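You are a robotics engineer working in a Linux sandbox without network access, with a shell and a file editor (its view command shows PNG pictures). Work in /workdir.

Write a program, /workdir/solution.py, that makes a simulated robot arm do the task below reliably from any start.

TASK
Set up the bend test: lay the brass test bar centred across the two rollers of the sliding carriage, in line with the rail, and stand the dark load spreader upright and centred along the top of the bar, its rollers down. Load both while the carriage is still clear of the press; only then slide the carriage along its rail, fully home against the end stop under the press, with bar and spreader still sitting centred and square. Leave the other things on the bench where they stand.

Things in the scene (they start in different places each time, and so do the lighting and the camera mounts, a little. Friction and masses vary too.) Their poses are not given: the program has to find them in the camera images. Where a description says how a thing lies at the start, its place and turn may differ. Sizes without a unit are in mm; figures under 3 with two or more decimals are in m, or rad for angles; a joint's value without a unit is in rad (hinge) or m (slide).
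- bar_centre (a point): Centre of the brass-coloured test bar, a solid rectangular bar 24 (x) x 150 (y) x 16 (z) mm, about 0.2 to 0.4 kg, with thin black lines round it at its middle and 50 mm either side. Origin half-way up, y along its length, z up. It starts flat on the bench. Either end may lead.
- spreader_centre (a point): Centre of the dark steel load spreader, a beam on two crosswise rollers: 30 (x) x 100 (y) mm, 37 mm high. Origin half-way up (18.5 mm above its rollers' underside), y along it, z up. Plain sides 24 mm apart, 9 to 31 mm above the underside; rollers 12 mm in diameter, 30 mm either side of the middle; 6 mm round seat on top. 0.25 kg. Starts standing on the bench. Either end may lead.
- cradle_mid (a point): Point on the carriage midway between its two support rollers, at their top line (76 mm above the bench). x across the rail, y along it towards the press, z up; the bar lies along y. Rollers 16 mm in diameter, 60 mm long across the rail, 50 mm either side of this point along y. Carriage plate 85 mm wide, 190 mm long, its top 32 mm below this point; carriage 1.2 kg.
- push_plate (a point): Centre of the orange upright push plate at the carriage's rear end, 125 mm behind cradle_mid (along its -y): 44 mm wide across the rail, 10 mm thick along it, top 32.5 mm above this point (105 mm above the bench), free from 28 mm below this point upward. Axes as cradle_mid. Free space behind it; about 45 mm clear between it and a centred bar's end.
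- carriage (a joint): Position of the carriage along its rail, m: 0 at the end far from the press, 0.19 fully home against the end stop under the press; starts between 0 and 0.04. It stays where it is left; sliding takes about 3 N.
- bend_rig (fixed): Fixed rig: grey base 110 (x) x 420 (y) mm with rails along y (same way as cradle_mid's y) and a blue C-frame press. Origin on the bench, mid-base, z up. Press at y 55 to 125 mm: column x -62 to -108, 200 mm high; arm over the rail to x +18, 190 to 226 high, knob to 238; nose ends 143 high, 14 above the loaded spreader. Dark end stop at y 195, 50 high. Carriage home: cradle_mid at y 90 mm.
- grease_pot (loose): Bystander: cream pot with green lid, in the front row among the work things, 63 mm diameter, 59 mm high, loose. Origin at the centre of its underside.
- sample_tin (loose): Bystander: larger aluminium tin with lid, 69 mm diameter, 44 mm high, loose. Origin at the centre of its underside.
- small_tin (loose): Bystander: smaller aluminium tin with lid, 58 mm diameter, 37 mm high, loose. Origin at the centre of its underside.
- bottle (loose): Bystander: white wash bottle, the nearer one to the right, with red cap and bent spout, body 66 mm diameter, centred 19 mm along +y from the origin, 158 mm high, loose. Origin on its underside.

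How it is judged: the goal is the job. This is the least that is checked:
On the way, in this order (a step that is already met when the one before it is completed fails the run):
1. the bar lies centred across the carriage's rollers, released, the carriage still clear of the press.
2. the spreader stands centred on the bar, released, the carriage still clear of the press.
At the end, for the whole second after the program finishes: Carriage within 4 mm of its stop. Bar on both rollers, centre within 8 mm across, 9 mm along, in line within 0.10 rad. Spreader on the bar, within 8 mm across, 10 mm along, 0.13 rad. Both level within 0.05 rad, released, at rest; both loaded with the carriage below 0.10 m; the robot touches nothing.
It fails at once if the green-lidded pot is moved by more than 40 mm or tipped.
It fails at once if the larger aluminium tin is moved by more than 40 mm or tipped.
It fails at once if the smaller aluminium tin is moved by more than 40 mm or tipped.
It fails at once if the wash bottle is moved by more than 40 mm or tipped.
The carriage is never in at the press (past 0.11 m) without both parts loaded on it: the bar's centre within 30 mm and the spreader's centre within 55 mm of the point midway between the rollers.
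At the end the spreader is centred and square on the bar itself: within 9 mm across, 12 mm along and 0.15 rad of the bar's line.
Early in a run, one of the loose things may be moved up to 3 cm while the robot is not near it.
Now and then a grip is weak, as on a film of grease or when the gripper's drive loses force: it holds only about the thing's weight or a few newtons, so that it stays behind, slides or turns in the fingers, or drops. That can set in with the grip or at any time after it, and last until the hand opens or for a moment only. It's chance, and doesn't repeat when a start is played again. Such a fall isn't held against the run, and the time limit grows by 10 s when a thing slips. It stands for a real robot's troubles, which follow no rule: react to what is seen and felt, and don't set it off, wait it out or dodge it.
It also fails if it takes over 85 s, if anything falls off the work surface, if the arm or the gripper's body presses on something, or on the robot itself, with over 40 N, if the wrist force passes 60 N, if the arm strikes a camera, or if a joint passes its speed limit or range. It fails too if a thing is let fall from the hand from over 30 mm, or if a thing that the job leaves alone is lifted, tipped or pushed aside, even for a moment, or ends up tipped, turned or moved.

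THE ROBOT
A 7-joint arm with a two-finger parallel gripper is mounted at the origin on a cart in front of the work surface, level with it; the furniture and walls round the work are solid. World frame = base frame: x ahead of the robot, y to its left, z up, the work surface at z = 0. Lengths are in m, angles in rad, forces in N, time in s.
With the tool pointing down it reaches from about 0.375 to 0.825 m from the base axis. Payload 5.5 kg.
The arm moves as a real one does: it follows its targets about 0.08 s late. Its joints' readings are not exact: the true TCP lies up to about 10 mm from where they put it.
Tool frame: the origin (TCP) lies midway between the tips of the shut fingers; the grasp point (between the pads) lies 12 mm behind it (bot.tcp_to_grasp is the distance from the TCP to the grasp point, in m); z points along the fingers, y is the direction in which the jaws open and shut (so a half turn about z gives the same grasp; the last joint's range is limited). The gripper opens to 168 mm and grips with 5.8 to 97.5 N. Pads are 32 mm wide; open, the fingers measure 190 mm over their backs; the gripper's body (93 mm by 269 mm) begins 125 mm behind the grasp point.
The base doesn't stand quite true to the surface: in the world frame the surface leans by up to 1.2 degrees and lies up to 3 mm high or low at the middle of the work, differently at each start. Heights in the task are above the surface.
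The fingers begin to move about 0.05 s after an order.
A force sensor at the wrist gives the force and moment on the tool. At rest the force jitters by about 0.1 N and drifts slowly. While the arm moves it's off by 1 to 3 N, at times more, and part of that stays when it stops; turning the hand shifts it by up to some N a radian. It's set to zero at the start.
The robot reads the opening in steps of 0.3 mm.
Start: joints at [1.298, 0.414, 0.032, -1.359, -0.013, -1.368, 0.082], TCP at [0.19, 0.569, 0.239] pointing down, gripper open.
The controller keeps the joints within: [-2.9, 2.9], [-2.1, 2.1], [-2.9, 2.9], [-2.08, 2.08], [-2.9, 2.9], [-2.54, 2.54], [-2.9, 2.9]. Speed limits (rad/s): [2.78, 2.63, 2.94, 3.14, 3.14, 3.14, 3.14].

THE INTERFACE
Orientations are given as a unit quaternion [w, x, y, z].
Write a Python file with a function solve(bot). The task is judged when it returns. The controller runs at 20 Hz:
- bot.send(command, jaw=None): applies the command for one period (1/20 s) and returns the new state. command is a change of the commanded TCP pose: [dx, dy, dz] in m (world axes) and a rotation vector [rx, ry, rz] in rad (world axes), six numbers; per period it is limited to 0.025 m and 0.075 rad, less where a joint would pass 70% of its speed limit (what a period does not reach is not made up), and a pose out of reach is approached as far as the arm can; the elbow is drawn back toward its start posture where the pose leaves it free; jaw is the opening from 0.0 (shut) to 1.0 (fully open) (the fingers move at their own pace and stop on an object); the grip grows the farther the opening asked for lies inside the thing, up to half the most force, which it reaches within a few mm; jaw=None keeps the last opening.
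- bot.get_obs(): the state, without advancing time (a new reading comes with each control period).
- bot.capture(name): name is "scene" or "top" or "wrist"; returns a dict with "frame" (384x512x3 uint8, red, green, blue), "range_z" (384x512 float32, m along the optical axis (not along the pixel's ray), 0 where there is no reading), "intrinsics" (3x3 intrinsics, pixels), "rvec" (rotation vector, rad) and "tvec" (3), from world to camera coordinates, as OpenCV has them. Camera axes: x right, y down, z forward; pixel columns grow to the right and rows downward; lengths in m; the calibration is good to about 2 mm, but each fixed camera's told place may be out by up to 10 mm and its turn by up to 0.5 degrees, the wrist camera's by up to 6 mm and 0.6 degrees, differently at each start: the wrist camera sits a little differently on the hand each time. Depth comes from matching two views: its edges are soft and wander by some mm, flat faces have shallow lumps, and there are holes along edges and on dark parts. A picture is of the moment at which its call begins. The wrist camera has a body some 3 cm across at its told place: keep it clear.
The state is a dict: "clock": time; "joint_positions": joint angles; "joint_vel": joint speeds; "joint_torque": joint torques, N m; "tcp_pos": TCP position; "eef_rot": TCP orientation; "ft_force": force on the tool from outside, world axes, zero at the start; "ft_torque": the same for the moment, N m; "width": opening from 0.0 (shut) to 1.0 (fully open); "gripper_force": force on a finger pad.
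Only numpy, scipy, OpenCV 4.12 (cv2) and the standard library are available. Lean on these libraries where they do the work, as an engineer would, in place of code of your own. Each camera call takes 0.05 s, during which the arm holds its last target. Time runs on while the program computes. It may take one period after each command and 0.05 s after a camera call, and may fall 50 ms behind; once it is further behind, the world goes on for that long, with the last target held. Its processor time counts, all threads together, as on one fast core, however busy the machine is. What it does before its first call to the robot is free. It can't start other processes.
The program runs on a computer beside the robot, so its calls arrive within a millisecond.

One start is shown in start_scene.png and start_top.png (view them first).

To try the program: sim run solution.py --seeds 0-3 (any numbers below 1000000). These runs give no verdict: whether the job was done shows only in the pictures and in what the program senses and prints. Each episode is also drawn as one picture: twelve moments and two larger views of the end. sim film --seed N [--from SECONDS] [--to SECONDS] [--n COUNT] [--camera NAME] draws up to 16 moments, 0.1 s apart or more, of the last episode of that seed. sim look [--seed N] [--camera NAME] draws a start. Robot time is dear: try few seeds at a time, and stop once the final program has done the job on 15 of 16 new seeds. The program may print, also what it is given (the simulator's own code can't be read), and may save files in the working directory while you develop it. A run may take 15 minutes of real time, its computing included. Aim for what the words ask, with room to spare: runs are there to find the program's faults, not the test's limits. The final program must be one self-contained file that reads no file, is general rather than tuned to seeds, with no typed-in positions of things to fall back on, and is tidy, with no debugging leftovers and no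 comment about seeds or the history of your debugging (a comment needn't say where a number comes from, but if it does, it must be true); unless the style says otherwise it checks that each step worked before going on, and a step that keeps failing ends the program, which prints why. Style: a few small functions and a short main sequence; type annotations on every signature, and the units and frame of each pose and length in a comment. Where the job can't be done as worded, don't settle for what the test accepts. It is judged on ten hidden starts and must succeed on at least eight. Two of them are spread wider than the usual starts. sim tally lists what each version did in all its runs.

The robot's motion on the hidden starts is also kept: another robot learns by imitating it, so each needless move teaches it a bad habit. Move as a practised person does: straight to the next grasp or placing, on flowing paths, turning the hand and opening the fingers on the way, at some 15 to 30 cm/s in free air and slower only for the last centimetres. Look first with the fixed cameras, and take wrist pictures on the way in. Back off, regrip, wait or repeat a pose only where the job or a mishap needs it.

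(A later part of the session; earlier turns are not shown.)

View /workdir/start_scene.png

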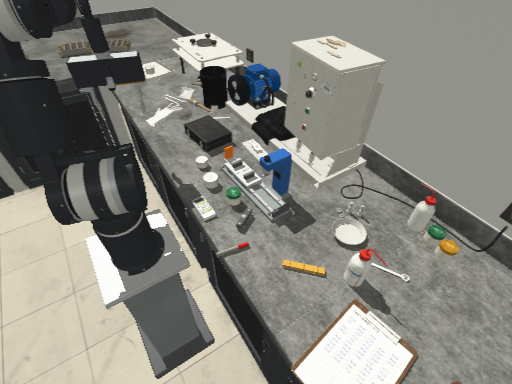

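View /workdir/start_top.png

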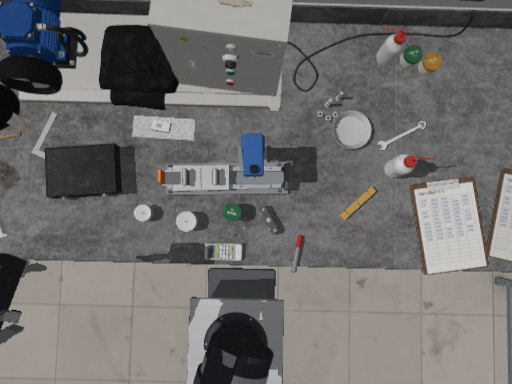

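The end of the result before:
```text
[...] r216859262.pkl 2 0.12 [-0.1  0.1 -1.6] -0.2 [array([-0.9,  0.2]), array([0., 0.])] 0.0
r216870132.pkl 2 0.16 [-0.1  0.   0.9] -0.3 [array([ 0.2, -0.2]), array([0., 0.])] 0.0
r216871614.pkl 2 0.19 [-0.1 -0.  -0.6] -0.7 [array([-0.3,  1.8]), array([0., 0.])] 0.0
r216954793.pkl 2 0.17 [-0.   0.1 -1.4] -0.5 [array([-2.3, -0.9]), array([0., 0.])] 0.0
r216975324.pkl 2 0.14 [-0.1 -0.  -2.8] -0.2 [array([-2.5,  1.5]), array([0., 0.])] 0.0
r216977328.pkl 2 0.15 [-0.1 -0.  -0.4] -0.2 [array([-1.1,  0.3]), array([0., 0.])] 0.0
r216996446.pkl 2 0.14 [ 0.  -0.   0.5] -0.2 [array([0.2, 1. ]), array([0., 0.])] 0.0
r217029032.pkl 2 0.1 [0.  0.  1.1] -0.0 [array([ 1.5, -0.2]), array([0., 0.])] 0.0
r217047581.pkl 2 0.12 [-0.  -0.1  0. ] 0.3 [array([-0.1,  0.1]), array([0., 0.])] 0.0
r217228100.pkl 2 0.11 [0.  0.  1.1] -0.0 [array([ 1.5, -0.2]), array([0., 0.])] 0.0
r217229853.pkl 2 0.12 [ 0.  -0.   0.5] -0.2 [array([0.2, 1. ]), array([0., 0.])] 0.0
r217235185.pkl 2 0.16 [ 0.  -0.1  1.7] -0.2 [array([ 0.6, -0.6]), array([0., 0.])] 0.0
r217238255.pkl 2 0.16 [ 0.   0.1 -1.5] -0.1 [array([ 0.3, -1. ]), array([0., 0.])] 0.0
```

```bash
cd /workdir && cat -n solution.py | sed -n 1,520p
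```

```bash
cd /workdir && cat -n solution.py | sed -n 520,1000p; cat mkdev.py; cat i1.py
```

```text
     1	"""Set up the bend test: bar on the rollers, spreader on the bar, carriage home.
     2	
     3	Lengths are in m, angles in rad, forces in N and times in s throughout. Frames:
     4	  world   the robot's base frame, as its joint readings give it
     5	  bench   the world frame levelled to the bench top, so that z is the height above it
     6	  hand    origin at the TCP, x towards the wrist camera, y across the jaws, z up the fingers
     7	  part    origin in the middle of a part's underside, x along it, z up
     8	  cradle  origin at cradle_mid, x along the rail towards the press, z up
     9	A Pose is [x, y, z, yaw, pitch, roll], a Frame the same as a 4x4 matrix, and a Path has
    10	rows of a hand Pose (world) followed by the speed allowed there (m/s).
    11	"""
    12	from __future__ import annotations
    13	
    14	from dataclasses import dataclass
    15	from typing import Any, Callable
    16	
    17	import cv2
    18	import numpy as np
    19	from scipy.ndimage import gaussian_filter1d
    20	from scipy.optimize import least_squares
    21	from scipy.spatial import ConvexHull
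    22	from scipy.spatial.transform import Rotation
    23	from scipy.special import expit
    24	
    25	cv2.setNumThreads(1)
    26	Array = Pose = Frame = Path = np.ndarray
    27	
    28	PERIOD = 0.05                  # s
    29	FAST, TOUCH = 0.28, 0.006      # m/s in free air, and when feeling for contact
    30	ACCEL = 0.6                    # m/s^2
    31	STROKE = 0.168                 # m, jaws fully open
    32	PART_WIDTH = 0.024             # m between the gripped sides of either part
    33	OPENINGS = (0.050, 0.042, 0.035)  # m, jaws coming down on a part, widest first
    34	VIEWING = 0.07                 # m, jaws while the wrist camera looks for a part
    35	WRIST = np.array([[0, 0, 0.45]])  # m, hand frame: the centre of the arm's wrist
    36	BUMP = 20.0                    # N against the motion that ends any move
    37	WEAK = 30.0                    # N on a pad; a sound grip gives about 49
    38	BLOCKED = 1000                 # the cost of a pose in which the hand would hit something
    39	TRIES = 5
    40	MESH, RIM = 0.002, 0.009       # m: spacing of an outline fit's samples, and their reach from it
    41	CELL = 0.003                   # m, side of a cell of the height map
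    42	MAP_LOW, MAP_CELLS = np.array([0.1, -0.8]), (300, 540)  # its corner (m, bench) and size
    43	WALL = 0.27                    # m; anything higher is gone round, not over
    44	CRADLE_HEIGHT = 0.076          # m above the bench
    45	BOTTLE_HEIGHT = 0.158          # m
    46	PLATE_BACK = 0.130             # m from cradle_mid back to the push plate's rear face
    47	FINGER_HALF = 0.016            # m, half a finger's width along hand x
    48	PAD_LENGTH = 0.045             # m along hand z, as the wrist camera shows it
    49	
    50	
    51	class Mishap(Exception):
    52	    """A step went wrong in a way that is worth another try."""
    53	
    54	
    55	class Failure(Exception):
    56	    """The job cannot be finished."""
    57	
    58	
    59	@dataclass(frozen=True)
    60	class Layer:
    61	    """The outline of a face of a thing as seen from above, in the thing's own frame (m)."""
    62	    z: float  # height of the face
    63	    boxes: tuple[tuple[float, float, float], ...]  # centre x, half length, half width
    64	
    65	
    66	@dataclass(frozen=True)
    67	class Part:
    68	    """A part to be loaded; lengths in m, in the part frame."""
    69	    name: str
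    70	    length: float
    71	    top: float   # height of the flat top face
    72	    tips: float  # height at which the fingertips hold it
    73	    solids: tuple[tuple[float, ...], ...]  # boxes: centre x, y, z, half sizes x, y, z
    74	
    75	    @property
    76	    def outline(self) -> tuple[Layer, ...]:
    77	        """The top face."""
    78	        return (Layer(self.top, ((0, self.length / 2, PART_WIDTH / 2),)),)
    79	
    80	
    81	BAR = Part("bar", 0.150, 0.016, 0.0035, ((0, 0, 0.008, 0.075, 0.012, 0.008),))
    82	SPREADER = Part("spreader", 0.100, 0.031, 0.013, (
    83	    (0, 0, 0.020, 0.050, 0.012, 0.011), (0, 0, 0.033, 0.006, 0.006, 0.003),  # beam, seat
    84	    (-0.030, 0, 0.006, 0.005, 0.014, 0.005), (0.030, 0, 0.006, 0.005, 0.014, 0.005)))  # rollers
    85	CARRIAGE = (Layer(-0.032, ((0, 0.095, 0.0425), (-0.110, 0.020, 0.026))),  # plate
    86	            Layer(-0.006, ((-0.050, 0.008, 0.029), (0.050, 0.008, 0.029))),  # rollers
    87	            Layer(0.029, ((-0.125, 0.005, 0.022),)))  # push plate
    88	
    89	
    90	# ---------------------------------------------------------------- geometry
    91	
    92	def frame(pose: Pose) -> Frame:
    93	    """The Frame of a Pose, or the Frames of an array of Poses."""
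    94	    pose = np.asarray(pose, float)
    95	    out = np.zeros(pose.shape[:-1] + (4, 4))
    96	    out[..., :3, :3] = Rotation.from_euler("ZYX", pose[..., 3:6]).as_matrix()
    97	    out[..., :3, 3], out[..., 3, 3] = pose[..., :3], 1
    98	    return out
    99	
   100	
   101	def at(x: float = 0, y: float = 0, z: float = 0, yaw: float = 0, pitch: float = 0, roll: float = 0) -> Frame:
   102	    """The Frame shifted by x, y, z (m) and turned by yaw, pitch, roll (rad)."""
   103	    return frame([x, y, z, yaw, pitch, roll])
   104	
   105	
   106	def wrap(angle: Any, period: float = 2 * np.pi) -> Any:
   107	    """The angle (rad) brought within half a period of zero."""
   108	    return (angle + period / 2) % period - period / 2
   109	
   110	
   111	def pose_of(f: Frame) -> Pose:
   112	    """The Pose of Frame(s), with yaw within half a turn of the bearing, as the last joint is."""
   113	    pose = np.concatenate([f[..., :3, 3], Rotation.from_matrix(f[..., :3, :3]).as_euler("ZYX")], -1)
   114	    bearing = np.arctan2(pose[..., 1], pose[..., 0])
   115	    pose[..., 3] = bearing + wrap(pose[..., 3] - bearing)
   116	    return pose
   117	
   118	
   119	def tilt_of(f: Frame) -> Any:
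   120	    """The angle (rad) between the z axis of Frame(s) and that of their parent."""
   121	    return np.arccos(np.clip(f[..., 2, 2], -1, 1))
   122	
   123	
   124	def apply(f: Frame, points: Array) -> Array:
   125	    """Points (n x 3, m) given in the Frame(s) f, expressed in f's parent frame."""
   126	    return points @ np.swapaxes(f[..., :3, :3], -1, -2) + f[..., None, :3, 3]
   127	
   128	
   129	def grid(*axes: Any) -> Array:
   130	    """Every combination of the given coordinates, one to a row."""
   131	    return np.stack(np.meshgrid(*axes, indexing="ij"), -1).reshape(-1, len(axes)).astype(float)
   132	
   133	
   134	def outline_distance(layer: Layer, xy: Array) -> Array:
   135	    """Signed distance (m, negative inside) of points in the thing's frame from its outline."""
   136	    return np.min([np.maximum(abs(xy[..., 0] - x) - length, abs(xy[..., 1]) - width)
   137	                   for x, length, width in layer.boxes], axis=0)
   138	
   139	
   140	def solid_distance(part: Part, points: Array) -> Array:
   141	    """Signed distance (m, negative inside) of points (n x 3, part frame) from the part's surface."""
   142	    solids = np.array(part.solids)[:, None]
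   143	    return (abs(points - solids[..., :3]) - solids[..., 3:]).max(-1).min(0)
   144	
   145	
   146	def finger_hull(opening: float) -> Array:
   147	    """Points (m, hand frame) on the fingers at the given opening (m)."""
   148	    across = np.linspace(-FINGER_HALF, FINGER_HALF, 7)
   149	    side = np.vstack([grid(across, [0, 0.011], [0, 0.015, 0.03]), grid(across, [0.014], [0.05]),
   150	                      grid(across[::2], [0.019], [0.07, 0.09, 0.11])]) + [0, opening / 2, 0]
   151	    return np.vstack([side, side * [1, -1, 1]])
   152	
   153	
   154	def body_hull() -> Array:
   155	    """Points (m, hand frame) on the gripper's jaw slides and body, and on the wrist camera."""
   156	    across = np.linspace(-0.135, 0.135, 23)
   157	    return np.vstack([grid([-0.03, 0, 0.03], across, [0.136]), grid([-0.063, 0.032], across, [0.155, 0.21]),
   158	                      grid([0.06, 0.09], [-0.005, 0.04], [0.215])])
   159	
   160	
   161	def hand_hull(opening: float) -> Array:
   162	    """Points (m, hand frame) on the whole hand at the given opening (m)."""
   163	    return np.vstack([finger_hull(opening), body_hull()])
   164	
   165	
   166	# ---------------------------------------------------------------- motion
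   167	
   168	class Arm:
   169	    """Streams paths to the robot, carrying its speed over from one path to the next."""
   170	
   171	    def __init__(self, bot: Any) -> None:
   172	        self.bot, self.state, self.speed = bot, bot.get_obs(), 0.0
   173	        self.pose = pose_of(self.hand())  # commanded hand pose, world
   174	
   175	    def hand(self) -> Frame:
   176	        """The measured hand frame (world)."""
   177	        out = at(*self.state["tcp_pos"])
   178	        tool = Rotation.from_quat(self.state["eef_rot"], scalar_first=True)
   179	        out[:3, :3] = tool.as_matrix() * [1, -1, -1]
   180	        return out
   181	
   182	    def opening(self) -> float:
   183	        """The measured gap between the pads (m)."""
   184	        return self.state["width"] * STROKE
   185	
   186	    def holding(self) -> bool:
   187	        """Whether the pads press on something as wide as a part."""
   188	        return abs(self.opening() - PART_WIDTH) < 0.004 and self.state["gripper_force"] > 0.3
   189	
   190	    def step(self, pose: Pose, opening: float | None = None) -> None:
   191	        """Command a hand pose (world) and a jaw opening (m) for one period."""
   192	        turn = Rotation.from_euler("ZYX", pose[3:6]) * Rotation.from_euler("ZYX", self.pose[3:]).inv()
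   193	        command = np.r_[pose[:3] - self.pose[:3], turn.as_rotvec()]
   194	        self.state = self.bot.send(command, None if opening is None else opening / STROKE)
   195	        self.pose = pose[:6].copy()
   196	
   197	    def follow(self, path: Path, leave: float = 0, opening: float | None = None,
   198	               until: Callable[[], bool] = lambda: False) -> Path:
   199	        """Go along a path until `leave` m of it remain or `until` holds; return what remains."""
   200	        s, done = run_of(path), 0.0
   201	        limit = np.sqrt(np.minimum.accumulate((path[:, 6] ** 2 + 2 * ACCEL * s)[::-1])[::-1]
   202	                        - 2 * ACCEL * s)
   203	        while done < s[-1] - leave:
   204	            ahead = done + self.speed * PERIOD / 2
   205	            self.speed = min(self.speed + ACCEL * PERIOD, np.interp(ahead, s, limit))
   206	            done = min(done + self.speed * PERIOD, s[-1])
   207	            before = self.pose[:3]
   208	            self.step(sample(path, s, done), opening)
   209	            if until():
   210	                break
   211	            move = self.pose[:3] - before
   212	            if -self.state["ft_force"] @ move > BUMP * np.linalg.norm(move):
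   213	                self.halt()
   214	                raise Mishap("the hand met something")
   215	        return np.vstack([sample(path, s, done), path[s > done]])
   216	
   217	    def feel(self, path: Path, direction: Array, force: float,
   218	             until: Callable[[], bool] = lambda: False) -> bool:
   219	        """Follow a path until a force (N) builds up along a direction (world); True if it did."""
   220	        readings = [self.state["ft_force"] @ direction]
   221	
   222	        def touched() -> bool:
   223	            return readings[-1] - np.median(readings) > force
   224	
   225	        def done() -> bool:
   226	            readings.append(self.state["ft_force"] @ direction)
   227	            return touched() or until()
   228	
   229	        self.follow(path, until=done)
   230	        return touched()
   231	
   232	    def rise(self, height: float, opening: float | None = None) -> None:
   233	        """Go straight up by `height` (m), ready to flow into the next move."""
   234	        top = self.pose + [0, 0, height + 0.02, 0, 0, 0]
   235	        self.follow(rounded(np.array([self.pose, top]), 0.01, end_speed=0.1), 0.02, opening)
   236	
   237	    def halt(self, opening: float | None = None) -> None:
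   238	        """Stop where the hand is now, and start the jaws towards an opening (m) if one is given."""
   239	        self.speed = 0.0
   240	        self.step(pose_of(self.hand()), opening)
   241	
   242	    def set_jaws(self, opening: float) -> None:
   243	        """Stand while the fingers go to an opening (m) or close on a part."""
   244	        self.speed = 0.0
   245	        for count in range(30):
   246	            before = self.opening()
   247	            self.step(self.pose, opening)
   248	            if count >= 1 and abs(self.opening() - before) < 0.0015:
   249	                break
   250	        if np.linalg.norm(self.hand()[:3, 3] - self.pose[:3]) > 0.005:  # a command was cut short
   251	            self.pose = pose_of(self.hand())
   252	
   253	
   254	def run_of(path: Path) -> Array:
   255	    """Distance (m) along a path at each row, with turns counted so as to keep the joints slow."""
   256	    steps = np.diff(path[:, :6], axis=0)
   257	    twist = steps[:, 3] - np.diff(np.arctan2(path[:, 1], path[:, 0]))
   258	    steps[:, 3] = np.maximum(0.25 * abs(steps[:, 3]), 0.2 * abs(twist))  # m per rad
   259	    steps[:, 4:] *= 0.55
   260	    return np.r_[0, np.cumsum(np.linalg.norm(steps, axis=1))]
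   261	
   262	
   263	def sample(path: Path, run: Array, s: Any) -> Array:
   264	    """The path's row(s) at distance(s) s (m) along it."""
   265	    return np.stack([np.interp(s, run, column) for column in path.T], -1)
   266	
   267	
   268	def rounded(corners: Array, radius: float, end_speed: float = 0.025) -> Path:
   269	    """A path through hand poses (world), its corners rounded by about `radius` (m)."""
   270	    run = run_of(corners)
   271	    s, spacing = np.linspace(0, run[-1], 200, retstep=True)
   272	    pad = min(int(4 * radius / spacing) + 1, 199)
   273	    rows = np.pad(sample(corners, run, s), ((pad, pad), (0, 0)), "reflect", reflect_type="odd")
   274	    rows = gaussian_filter1d(rows, pad / 4, axis=0)[pad:-pad]
   275	    run = run_of(rows)
   276	    return np.c_[rows, np.minimum(FAST, end_speed + 3.5 * (run[-1] - run))]
   277	
   278	
   279	def bend(path: Path, goal: Pose) -> Path:
   280	    """The path bent, mostly over its first half, so that it ends at a new goal (world)."""
   281	    run = run_of(path)
   282	    share = np.clip(run / (0.6 * run[-1]), 0, 1)
   283	    return path + np.outer(share ** 2 * (3 - 2 * share), np.r_[goal - path[-1, :6], 0])
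   284	
   285	
   286	# ---------------------------------------------------------------- seeing
   287	
   288	@dataclass
   289	class View:
   290	    """One picture, in the bench frame that was fitted to it."""
   291	    hsv: Array
   292	    points: Array   # rows x columns x 3 (m, bench); NaN where unread or on the robot
   293	    bench: Frame    # that bench frame, in the world
   294	    project: Array  # 3 x 4, from it to pixels
   295	    in_hand: Array  # rows x columns x 3 (m, hand frame), the robot included
   296	
   297	
   298	def camera_points(shot: dict) -> tuple[Array, Frame]:
   299	    """A picture's points (m, camera frame; NaN if unread) and the camera's told frame (world)."""
   300	    k, depth = shot["intrinsics"].astype(np.float32), cv2.medianBlur(shot["range_z"], 3)
   301	    depth[depth == 0] = np.nan
   302	    rows, columns = np.indices(depth.shape, np.float32, sparse=True)
   303	    points = cv2.merge([(columns - k[0, 2]) / k[0, 0] * depth, (rows - k[1, 2]) / k[1, 1] * depth, depth])
   304	    to_camera = at(*np.ravel(shot["tvec"]))
   305	    to_camera[:3, :3] = cv2.Rodrigues(np.asarray(shot["rvec"], float))[0]
   306	    return points, np.linalg.inv(to_camera)
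   307	
   308	
   309	def within(points: Array, x: float, y: float, low: float, high: float = 9.0) -> Array:
   310	    """Mask of a picture's points within x and y (m) of the z axis, between two heights (m)."""
   311	    return cv2.inRange(points, (-x, -y, low), (x, y, high)) > 0
   312	
   313	
   314	def mount_error(arm: Arm) -> Frame:
   315	    """The correction (hand frame) that puts the wrist camera's view of the open pads where they are."""
   316	    points, camera = camera_points(arm.bot.capture("wrist"))
   317	    x, y, z = apply(np.linalg.inv(arm.hand()) @ camera, points.reshape(-1, 3)).T
   318	    seen = []
   319	    for side in (1, -1):
   320	        out = side * y - arm.opening() / 2
   321	        pad = (abs(out) < 0.009) & (abs(z - 0.022) < 0.014)
   322	        face = np.median(out[pad & (abs(x) < 0.008)])
   323	        ledge = (abs(out - face - 0.0015) < 0.0006) & (abs(z - PAD_LENGTH) < 0.009) & (abs(x) < 0.008)
   324	        flank = (abs(out - face - 0.005) < 0.003) & (abs(z - 0.025) < 0.012) & (abs(x - 0.016) < 0.009)
   325	        seen.append([np.median(x[flank]) - FINGER_HALF, side * face, np.median(z[ledge]) - PAD_LENGTH])
   326	    if not np.isfinite(seen).all():
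   327	        raise Failure("the wrist camera does not show the fingers")
   328	    left, right = np.array(seen)
   329	    yaw, roll = (left - right)[[0, 2]] * [1, -1] / arm.opening()
   330	    return at(*-(left + right) / 2, yaw=yaw, roll=roll)
   331	
   332	
   333	def fit_bench(points: Array, guess: Frame) -> Frame:
   334	    """The bench frame (world) from world points, starting from a guess at it."""
   335	    height = apply(np.linalg.inv(guess), points)[:, 2]
   336	    near = abs(height) < 0.035
   337	    if near.sum() < 100:
   338	        return guess
   339	    points, error = points[near], height[near] - np.median(height[near])
   340	    terms = np.c_[points[:, :2], np.ones(len(points))]
   341	    for band in (0.012, 0.006, 0.004, 0.003, 0.0025):
   342	        keep = abs(error) < band
   343	        plane = np.linalg.lstsq(terms[keep], points[keep, 2], rcond=None)[0]
   344	        error = points[:, 2] - terms @ plane
   345	    return at(z=plane[2], pitch=-np.arctan(plane[0]), roll=np.arctan(plane[1]))
   346	
   347	
   348	def take_view(arm: Arm, name: str, mount: Frame, bench: Frame, loaded: bool = False) -> View:
   349	    """Take a picture, level it, and blank out the robot and any part that it holds."""
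   350	    arm.state = arm.bot.get_obs()
   351	    hand, shot = arm.hand(), arm.bot.capture(name)
   352	    points, camera = camera_points(shot)
   353	    if name == "wrist":
   354	        camera = hand @ mount @ np.linalg.inv(hand) @ camera
   355	    sparse = apply(camera, points[::7, ::7].reshape(-1, 3))
   356	    bench = fit_bench(sparse[np.hypot(sparse[:, 0], sparse[:, 1]) < 0.95], bench)
   357	    in_hand = cv2.transform(points, (np.linalg.inv(hand) @ camera)[:3])
   358	    points = cv2.transform(points, (np.linalg.inv(bench) @ camera)[:3])
   359	    robot = (within(in_hand, 0.035, arm.opening() / 2 + 0.035, -0.008) | within(in_hand, 0.1, 0.16, 0.12)
   360	             | within(points, hand[0, 3] + 0.3, 1, 0.32) | loaded & within(in_hand, 0.11, 0.02, -0.03))
   361	    points[cv2.dilate(robot.view(np.uint8), np.ones((9, 9))) > 0] = np.nan
   362	    project = shot["intrinsics"] @ (np.linalg.inv(camera) @ bench)[:3]
   363	    return View(cv2.cvtColor(shot["frame"], cv2.COLOR_RGB2HSV), points, bench, project, in_hand)
   364	
   365	
   366	def on_bench(points: Array) -> Array:
   367	    """Those of a picture's points (m, bench) that lie on or over the mapped bench top, n x 3."""
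   368	    high = MAP_LOW + CELL * np.array(MAP_CELLS)
   369	    mask = cv2.inRange(points, (*MAP_LOW, -0.05), (*high, 9.0))
   370	    return points.reshape(-1, 3).compress(mask.ravel(), axis=0)
   371	
   372	
   373	def coloured(view: View, low: int, high: int) -> Array:
   374	    """Mask of the strongly coloured pixels within a range of OpenCV hues."""
   375	    return cv2.inRange(view.hsv, (low, 65, 35), (high, 255, 255)) > 0
   376	
   377	
   378	def colour_of(view: View, part: Part) -> Array:
   379	    """Mask of the pixels whose colour the part could have: brass for the bar, else any other."""
   380	    brass = cv2.dilate(coloured(view, 14, 38).view(np.uint8), np.ones((3, 3))) > 0
   381	    return brass if part is BAR else ~brass
   382	
   383	
   384	def blobs(view: View, mask: Array) -> list[Array]:
   385	    """The points (n x 3, m, bench) of each sizeable patch of a mask within the arm's reach."""
   386	    mask = mask & (abs(np.hypot(view.points[..., 0], view.points[..., 1]) - 0.57) < 0.32)
   387	    mask = cv2.morphologyEx(mask.view(np.uint8), cv2.MORPH_OPEN, np.ones((3, 3))) > 0
   388	    _, labels, stats, _ = cv2.connectedComponentsWithStats(mask.view(np.uint8))
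   389	    points, labels = view.points[mask], labels[mask]
   390	    return [points[labels == i] for i in range(1, len(stats)) if stats[i, cv2.CC_STAT_AREA] >= 30]
   391	
   392	
   393	def extent(points: Array) -> tuple[Frame, float, float]:
   394	    """A patch's frame on the bench (x along it), its length and its width (m)."""
   395	    variances, axes = np.linalg.eigh(np.cov(points[:, :2].T))
   396	    width, length = np.sqrt(12 * variances)
   397	    return at(*points[:, :2].mean(0), 0, np.arctan2(axes[1, 1], axes[0, 1])), length, width
   398	
   399	
   400	def spout_points(view: View) -> Array:
   401	    """Points (m, bench) for the bottle's red cap and spout, which is too thin to give depth."""
   402	    red = coloured(view, 0, 7) | coloured(view, 170, 180)
   403	    _, labels = cv2.connectedComponents(cv2.dilate(red.view(np.uint8), np.ones((3, 3))))
   404	    rows, columns = np.nonzero(np.isin(labels, labels[red & (view.points[..., 2] > 0.12)]))
   405	    plane = view.project @ at(z=BOTTLE_HEIGHT)[:, [0, 1, 3]]
   406	    xyw = np.linalg.solve(plane, np.array([columns, rows, np.ones(len(rows))])).T
   407	    return np.c_[xyw[:, :2] / xyw[:, 2:], np.full(len(xyw), BOTTLE_HEIGHT)]
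   408	
   409	
   410	def cut(view: View, layer: Layer, guess: Frame, xy: Array) -> tuple[Array, Array]:
   411	    """On a square mesh (m) in the guessed frame: how filled the layer is, and where it is seen."""
   412	    height = view.points[..., 2] - (guess[2, 3] + layer.z)
   413	    plane = np.array([[MESH, 0, xy[0, 0, 0]], [0, MESH, xy[0, 0, 1]], [0, 0, layer.z], [0, 0, 1]])
   414	    masks = np.dstack([height > -0.007, height < 0.011]).astype(np.uint8) * 255
   415	    flat = cv2.warpPerspective(masks, view.project @ guess @ plane, xy.shape[1::-1],
   416	                               flags=cv2.INTER_LINEAR | cv2.WARP_INVERSE_MAP)
   417	    return flat[..., 0].astype(np.float32) / 255, flat[..., 1] == 255
   418	
   419	
   420	def fit_rims(cuts: list[tuple[Layer, Array, Array]], xy: Array, start: Array, soft: float) -> Any:
   421	    """Least-squares fit of [x, y, yaw] (m, rad; guessed frame) to the cuts, edges `soft` m wide."""
   422	    def distance(layer: Layer, p: Array, points: Array) -> Array:
   423	        c, s = np.cos(p[2]), np.sin(p[2])
   424	        return outline_distance(layer, (points - p[:2]) @ np.array([[c, -s], [s, c]]))
   425	
   426	    def misfit(p: Array) -> Array:
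   427	        return np.concatenate([expit(-distance(layer, p, points) / soft) - filled
   428	                               for layer, points, filled in rims])
   429	
   430	    rims = []
   431	    for layer, filled, seen in cuts:
   432	        mask = seen & (abs(distance(layer, start, xy)) < RIM)
   433	        rims.append((layer, xy[mask], filled[mask]))
   434	    if len(misfit(start)) < 200:
   435	        return None
   436	    return least_squares(misfit, start, x_scale=[1, 1, 15], ftol=1e-4, max_nfev=10)
   437	
   438	
   439	def locate(view: View, layers: tuple[Layer, ...], guess: Frame, wrong: float = 0.12) -> Frame | None:
   440	    """Fit an outline within 5 cm of a guess (bench).
   441	
   442	    None if too little of it shows, or if more than the share `wrong` of its rim disagrees.
   443	    """
   444	    slack, soft = 25, 0.0008  # mesh steps, m
   445	    xy = np.dstack(np.meshgrid(*(np.arange(-n - slack, n + slack + 1) * MESH for n in (72, 28))))
   446	    cuts, score = [(layer, *cut(view, layer, guess, xy)) for layer in layers], 0
   447	    for layer, filled, seen in cuts:
   448	        d = outline_distance(layer, xy[slack:-slack, slack:-slack])
   449	        template = (-np.sign(d) * (abs(d) < RIM)).astype(np.float32)
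   450	        score = score + cv2.matchTemplate((2 * filled - 1) * seen, template, cv2.TM_CCORR)
   451	    rough = fit_rims(cuts, xy, np.r_[(np.array(cv2.minMaxLoc(score)[3]) - slack) * MESH, 0], MESH)
   452	    fit = None if rough is None else fit_rims(cuts, xy, rough.x, soft)
   453	    if fit is None:
   454	        return None
   455	    ends, sides = (fit.jac[:, :2] ** 2).sum(0) * 6 * soft * MESH ** 2  # m of edge seen
   456	    if ends < 0.015 or sides < 0.07 or np.mean(abs(fit.fun) > 0.6) > wrong:
   457	        return None
   458	    return guess @ at(*fit.x[:2], yaw=fit.x[2])
   459	
   460	
   461	def fit_solid(points: Array, part: Part) -> tuple[float, Frame]:
   462	    """The misfit (m) and the frame of the part, lying any way up, that best explain a patch."""
   463	    points = points[::len(points) // 400 + 1]
   464	    dx, dy, dz, *centre = cv2.fitLine(points, cv2.DIST_L2, 0, 1e-4, 1e-3).ravel()
   465	    axis = at(*centre, np.arctan2(dy, dx), -np.arcsin(dz))
   466	    middle = at(z=-part.solids[0][2])
   467	    fits = []
   468	    for roll in np.arange(2 if part is BAR else 4) * np.pi / 2:
   469	        result = least_squares(
   470	            lambda p: solid_distance(part, apply(np.linalg.inv(axis @ frame(p) @ middle), points)),
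   471	            [0, 0, -0.01, 0, 0, roll], x_scale=[1, 1, 1, 20, 20, 80], loss="soft_l1", f_scale=0.001,
   472	            ftol=1e-3, max_nfev=15)
   473	        fits.append((np.mean(abs(result.fun)), axis @ frame(result.x) @ middle))
   474	    return min(fits, key=lambda fit: fit[0])
   475	
   476	
   477	def square_up(found: Frame, part: Part) -> Frame:
   478	    """A fitted part frame (bench) less the roll that the closing pads will take out of it."""
   479	    roll = pose_of(found)[5]
   480	    left = wrap(roll, np.pi) if part is BAR else roll  # the bar has no wrong side up
   481	    left -= np.clip(left, -0.3, 0.3)
   482	    middle = part.solids[0][2]
   483	    return found @ at(z=middle, roll=left - roll) @ at(z=-middle)
   484	
   485	
   486	def search_part(view: View, part: Part) -> Frame | None:
   487	    """The part's frame (bench), looked for all over the bench top."""
   488	    options = [(np.inf, None)]
   489	    for patch in blobs(view, (abs(view.points[..., 2] - part.top) < 0.01) & colour_of(view, part)):
   490	        found, length, width = extent(patch)
   491	        size_error, slope = abs(length - part.length) + abs(width - PART_WIDTH), np.std(patch[:, 2])
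   492	        if size_error < 0.04 and slope < 0.005:  # flat on top, unlike a slice through a taller thing
   493	            options.append((size_error + 10 * slope, found))
   494	    return min(options, key=lambda option: option[0])[1]
   495	
   496	
   497	def search_rig(view: View) -> tuple[Frame, float] | None:
   498	    """The cradle frame (bench) and how far (m) the carriage is from home, found from the blue press."""
   499	    for top in blobs(view, coloured(view, 95, 125) & (abs(view.points[..., 2] - 0.226) < 0.015)):
   500	        press, length, width = extent(top)
   501	        if abs(length - 0.126) + abs(width - 0.07) > 0.05:
   502	            continue
   503	        for turn in (np.pi / 2, -np.pi / 2):  # the press's arm lies across the rail
   504	            cradle = locate(view, CARRIAGE, press @ at(yaw=turn) @ at(-0.17, -0.048, CRADLE_HEIGHT), 0.3)
   505	            if cradle is not None:
   506	                return cradle, np.percentile(apply(np.linalg.inv(cradle), top)[:, 0], [5, 95]).mean()
   507	    return None
   508	
   509	
   510	def held_frame(view: View, part: Part) -> Frame:
   511	    """The frame of the part in the hand (hand frame), from its top face and its near end."""
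   512	    xz = view.in_hand[within(view.in_hand, 0.13, 0.008, -0.06, 0.08)][:, ::2]
   513	    face = xz[(abs(xz[:, 0]) < 0.04) & (xz[:, 1] > -0.02)]
   514	    for _ in range(3):
   515	        if len(face) < 200:
   516	            raise Mishap(f"the {part.name} is not between the fingers")
   517	        dx, dz, x0, z0 = cv2.fitLine(face[::4].astype(np.float32), cv2.DIST_L1, 0, 1e-4, 1e-3).ravel()
   518	        line = at(x0, 0, z0, 0, wrap(-np.arctan2(dz, dx), np.pi))
   519	        along, up = ((xz - [x0, z0]) @ line[:3:2, :3:2]).T
   520	        face = xz[abs(up) < 0.0025]
```

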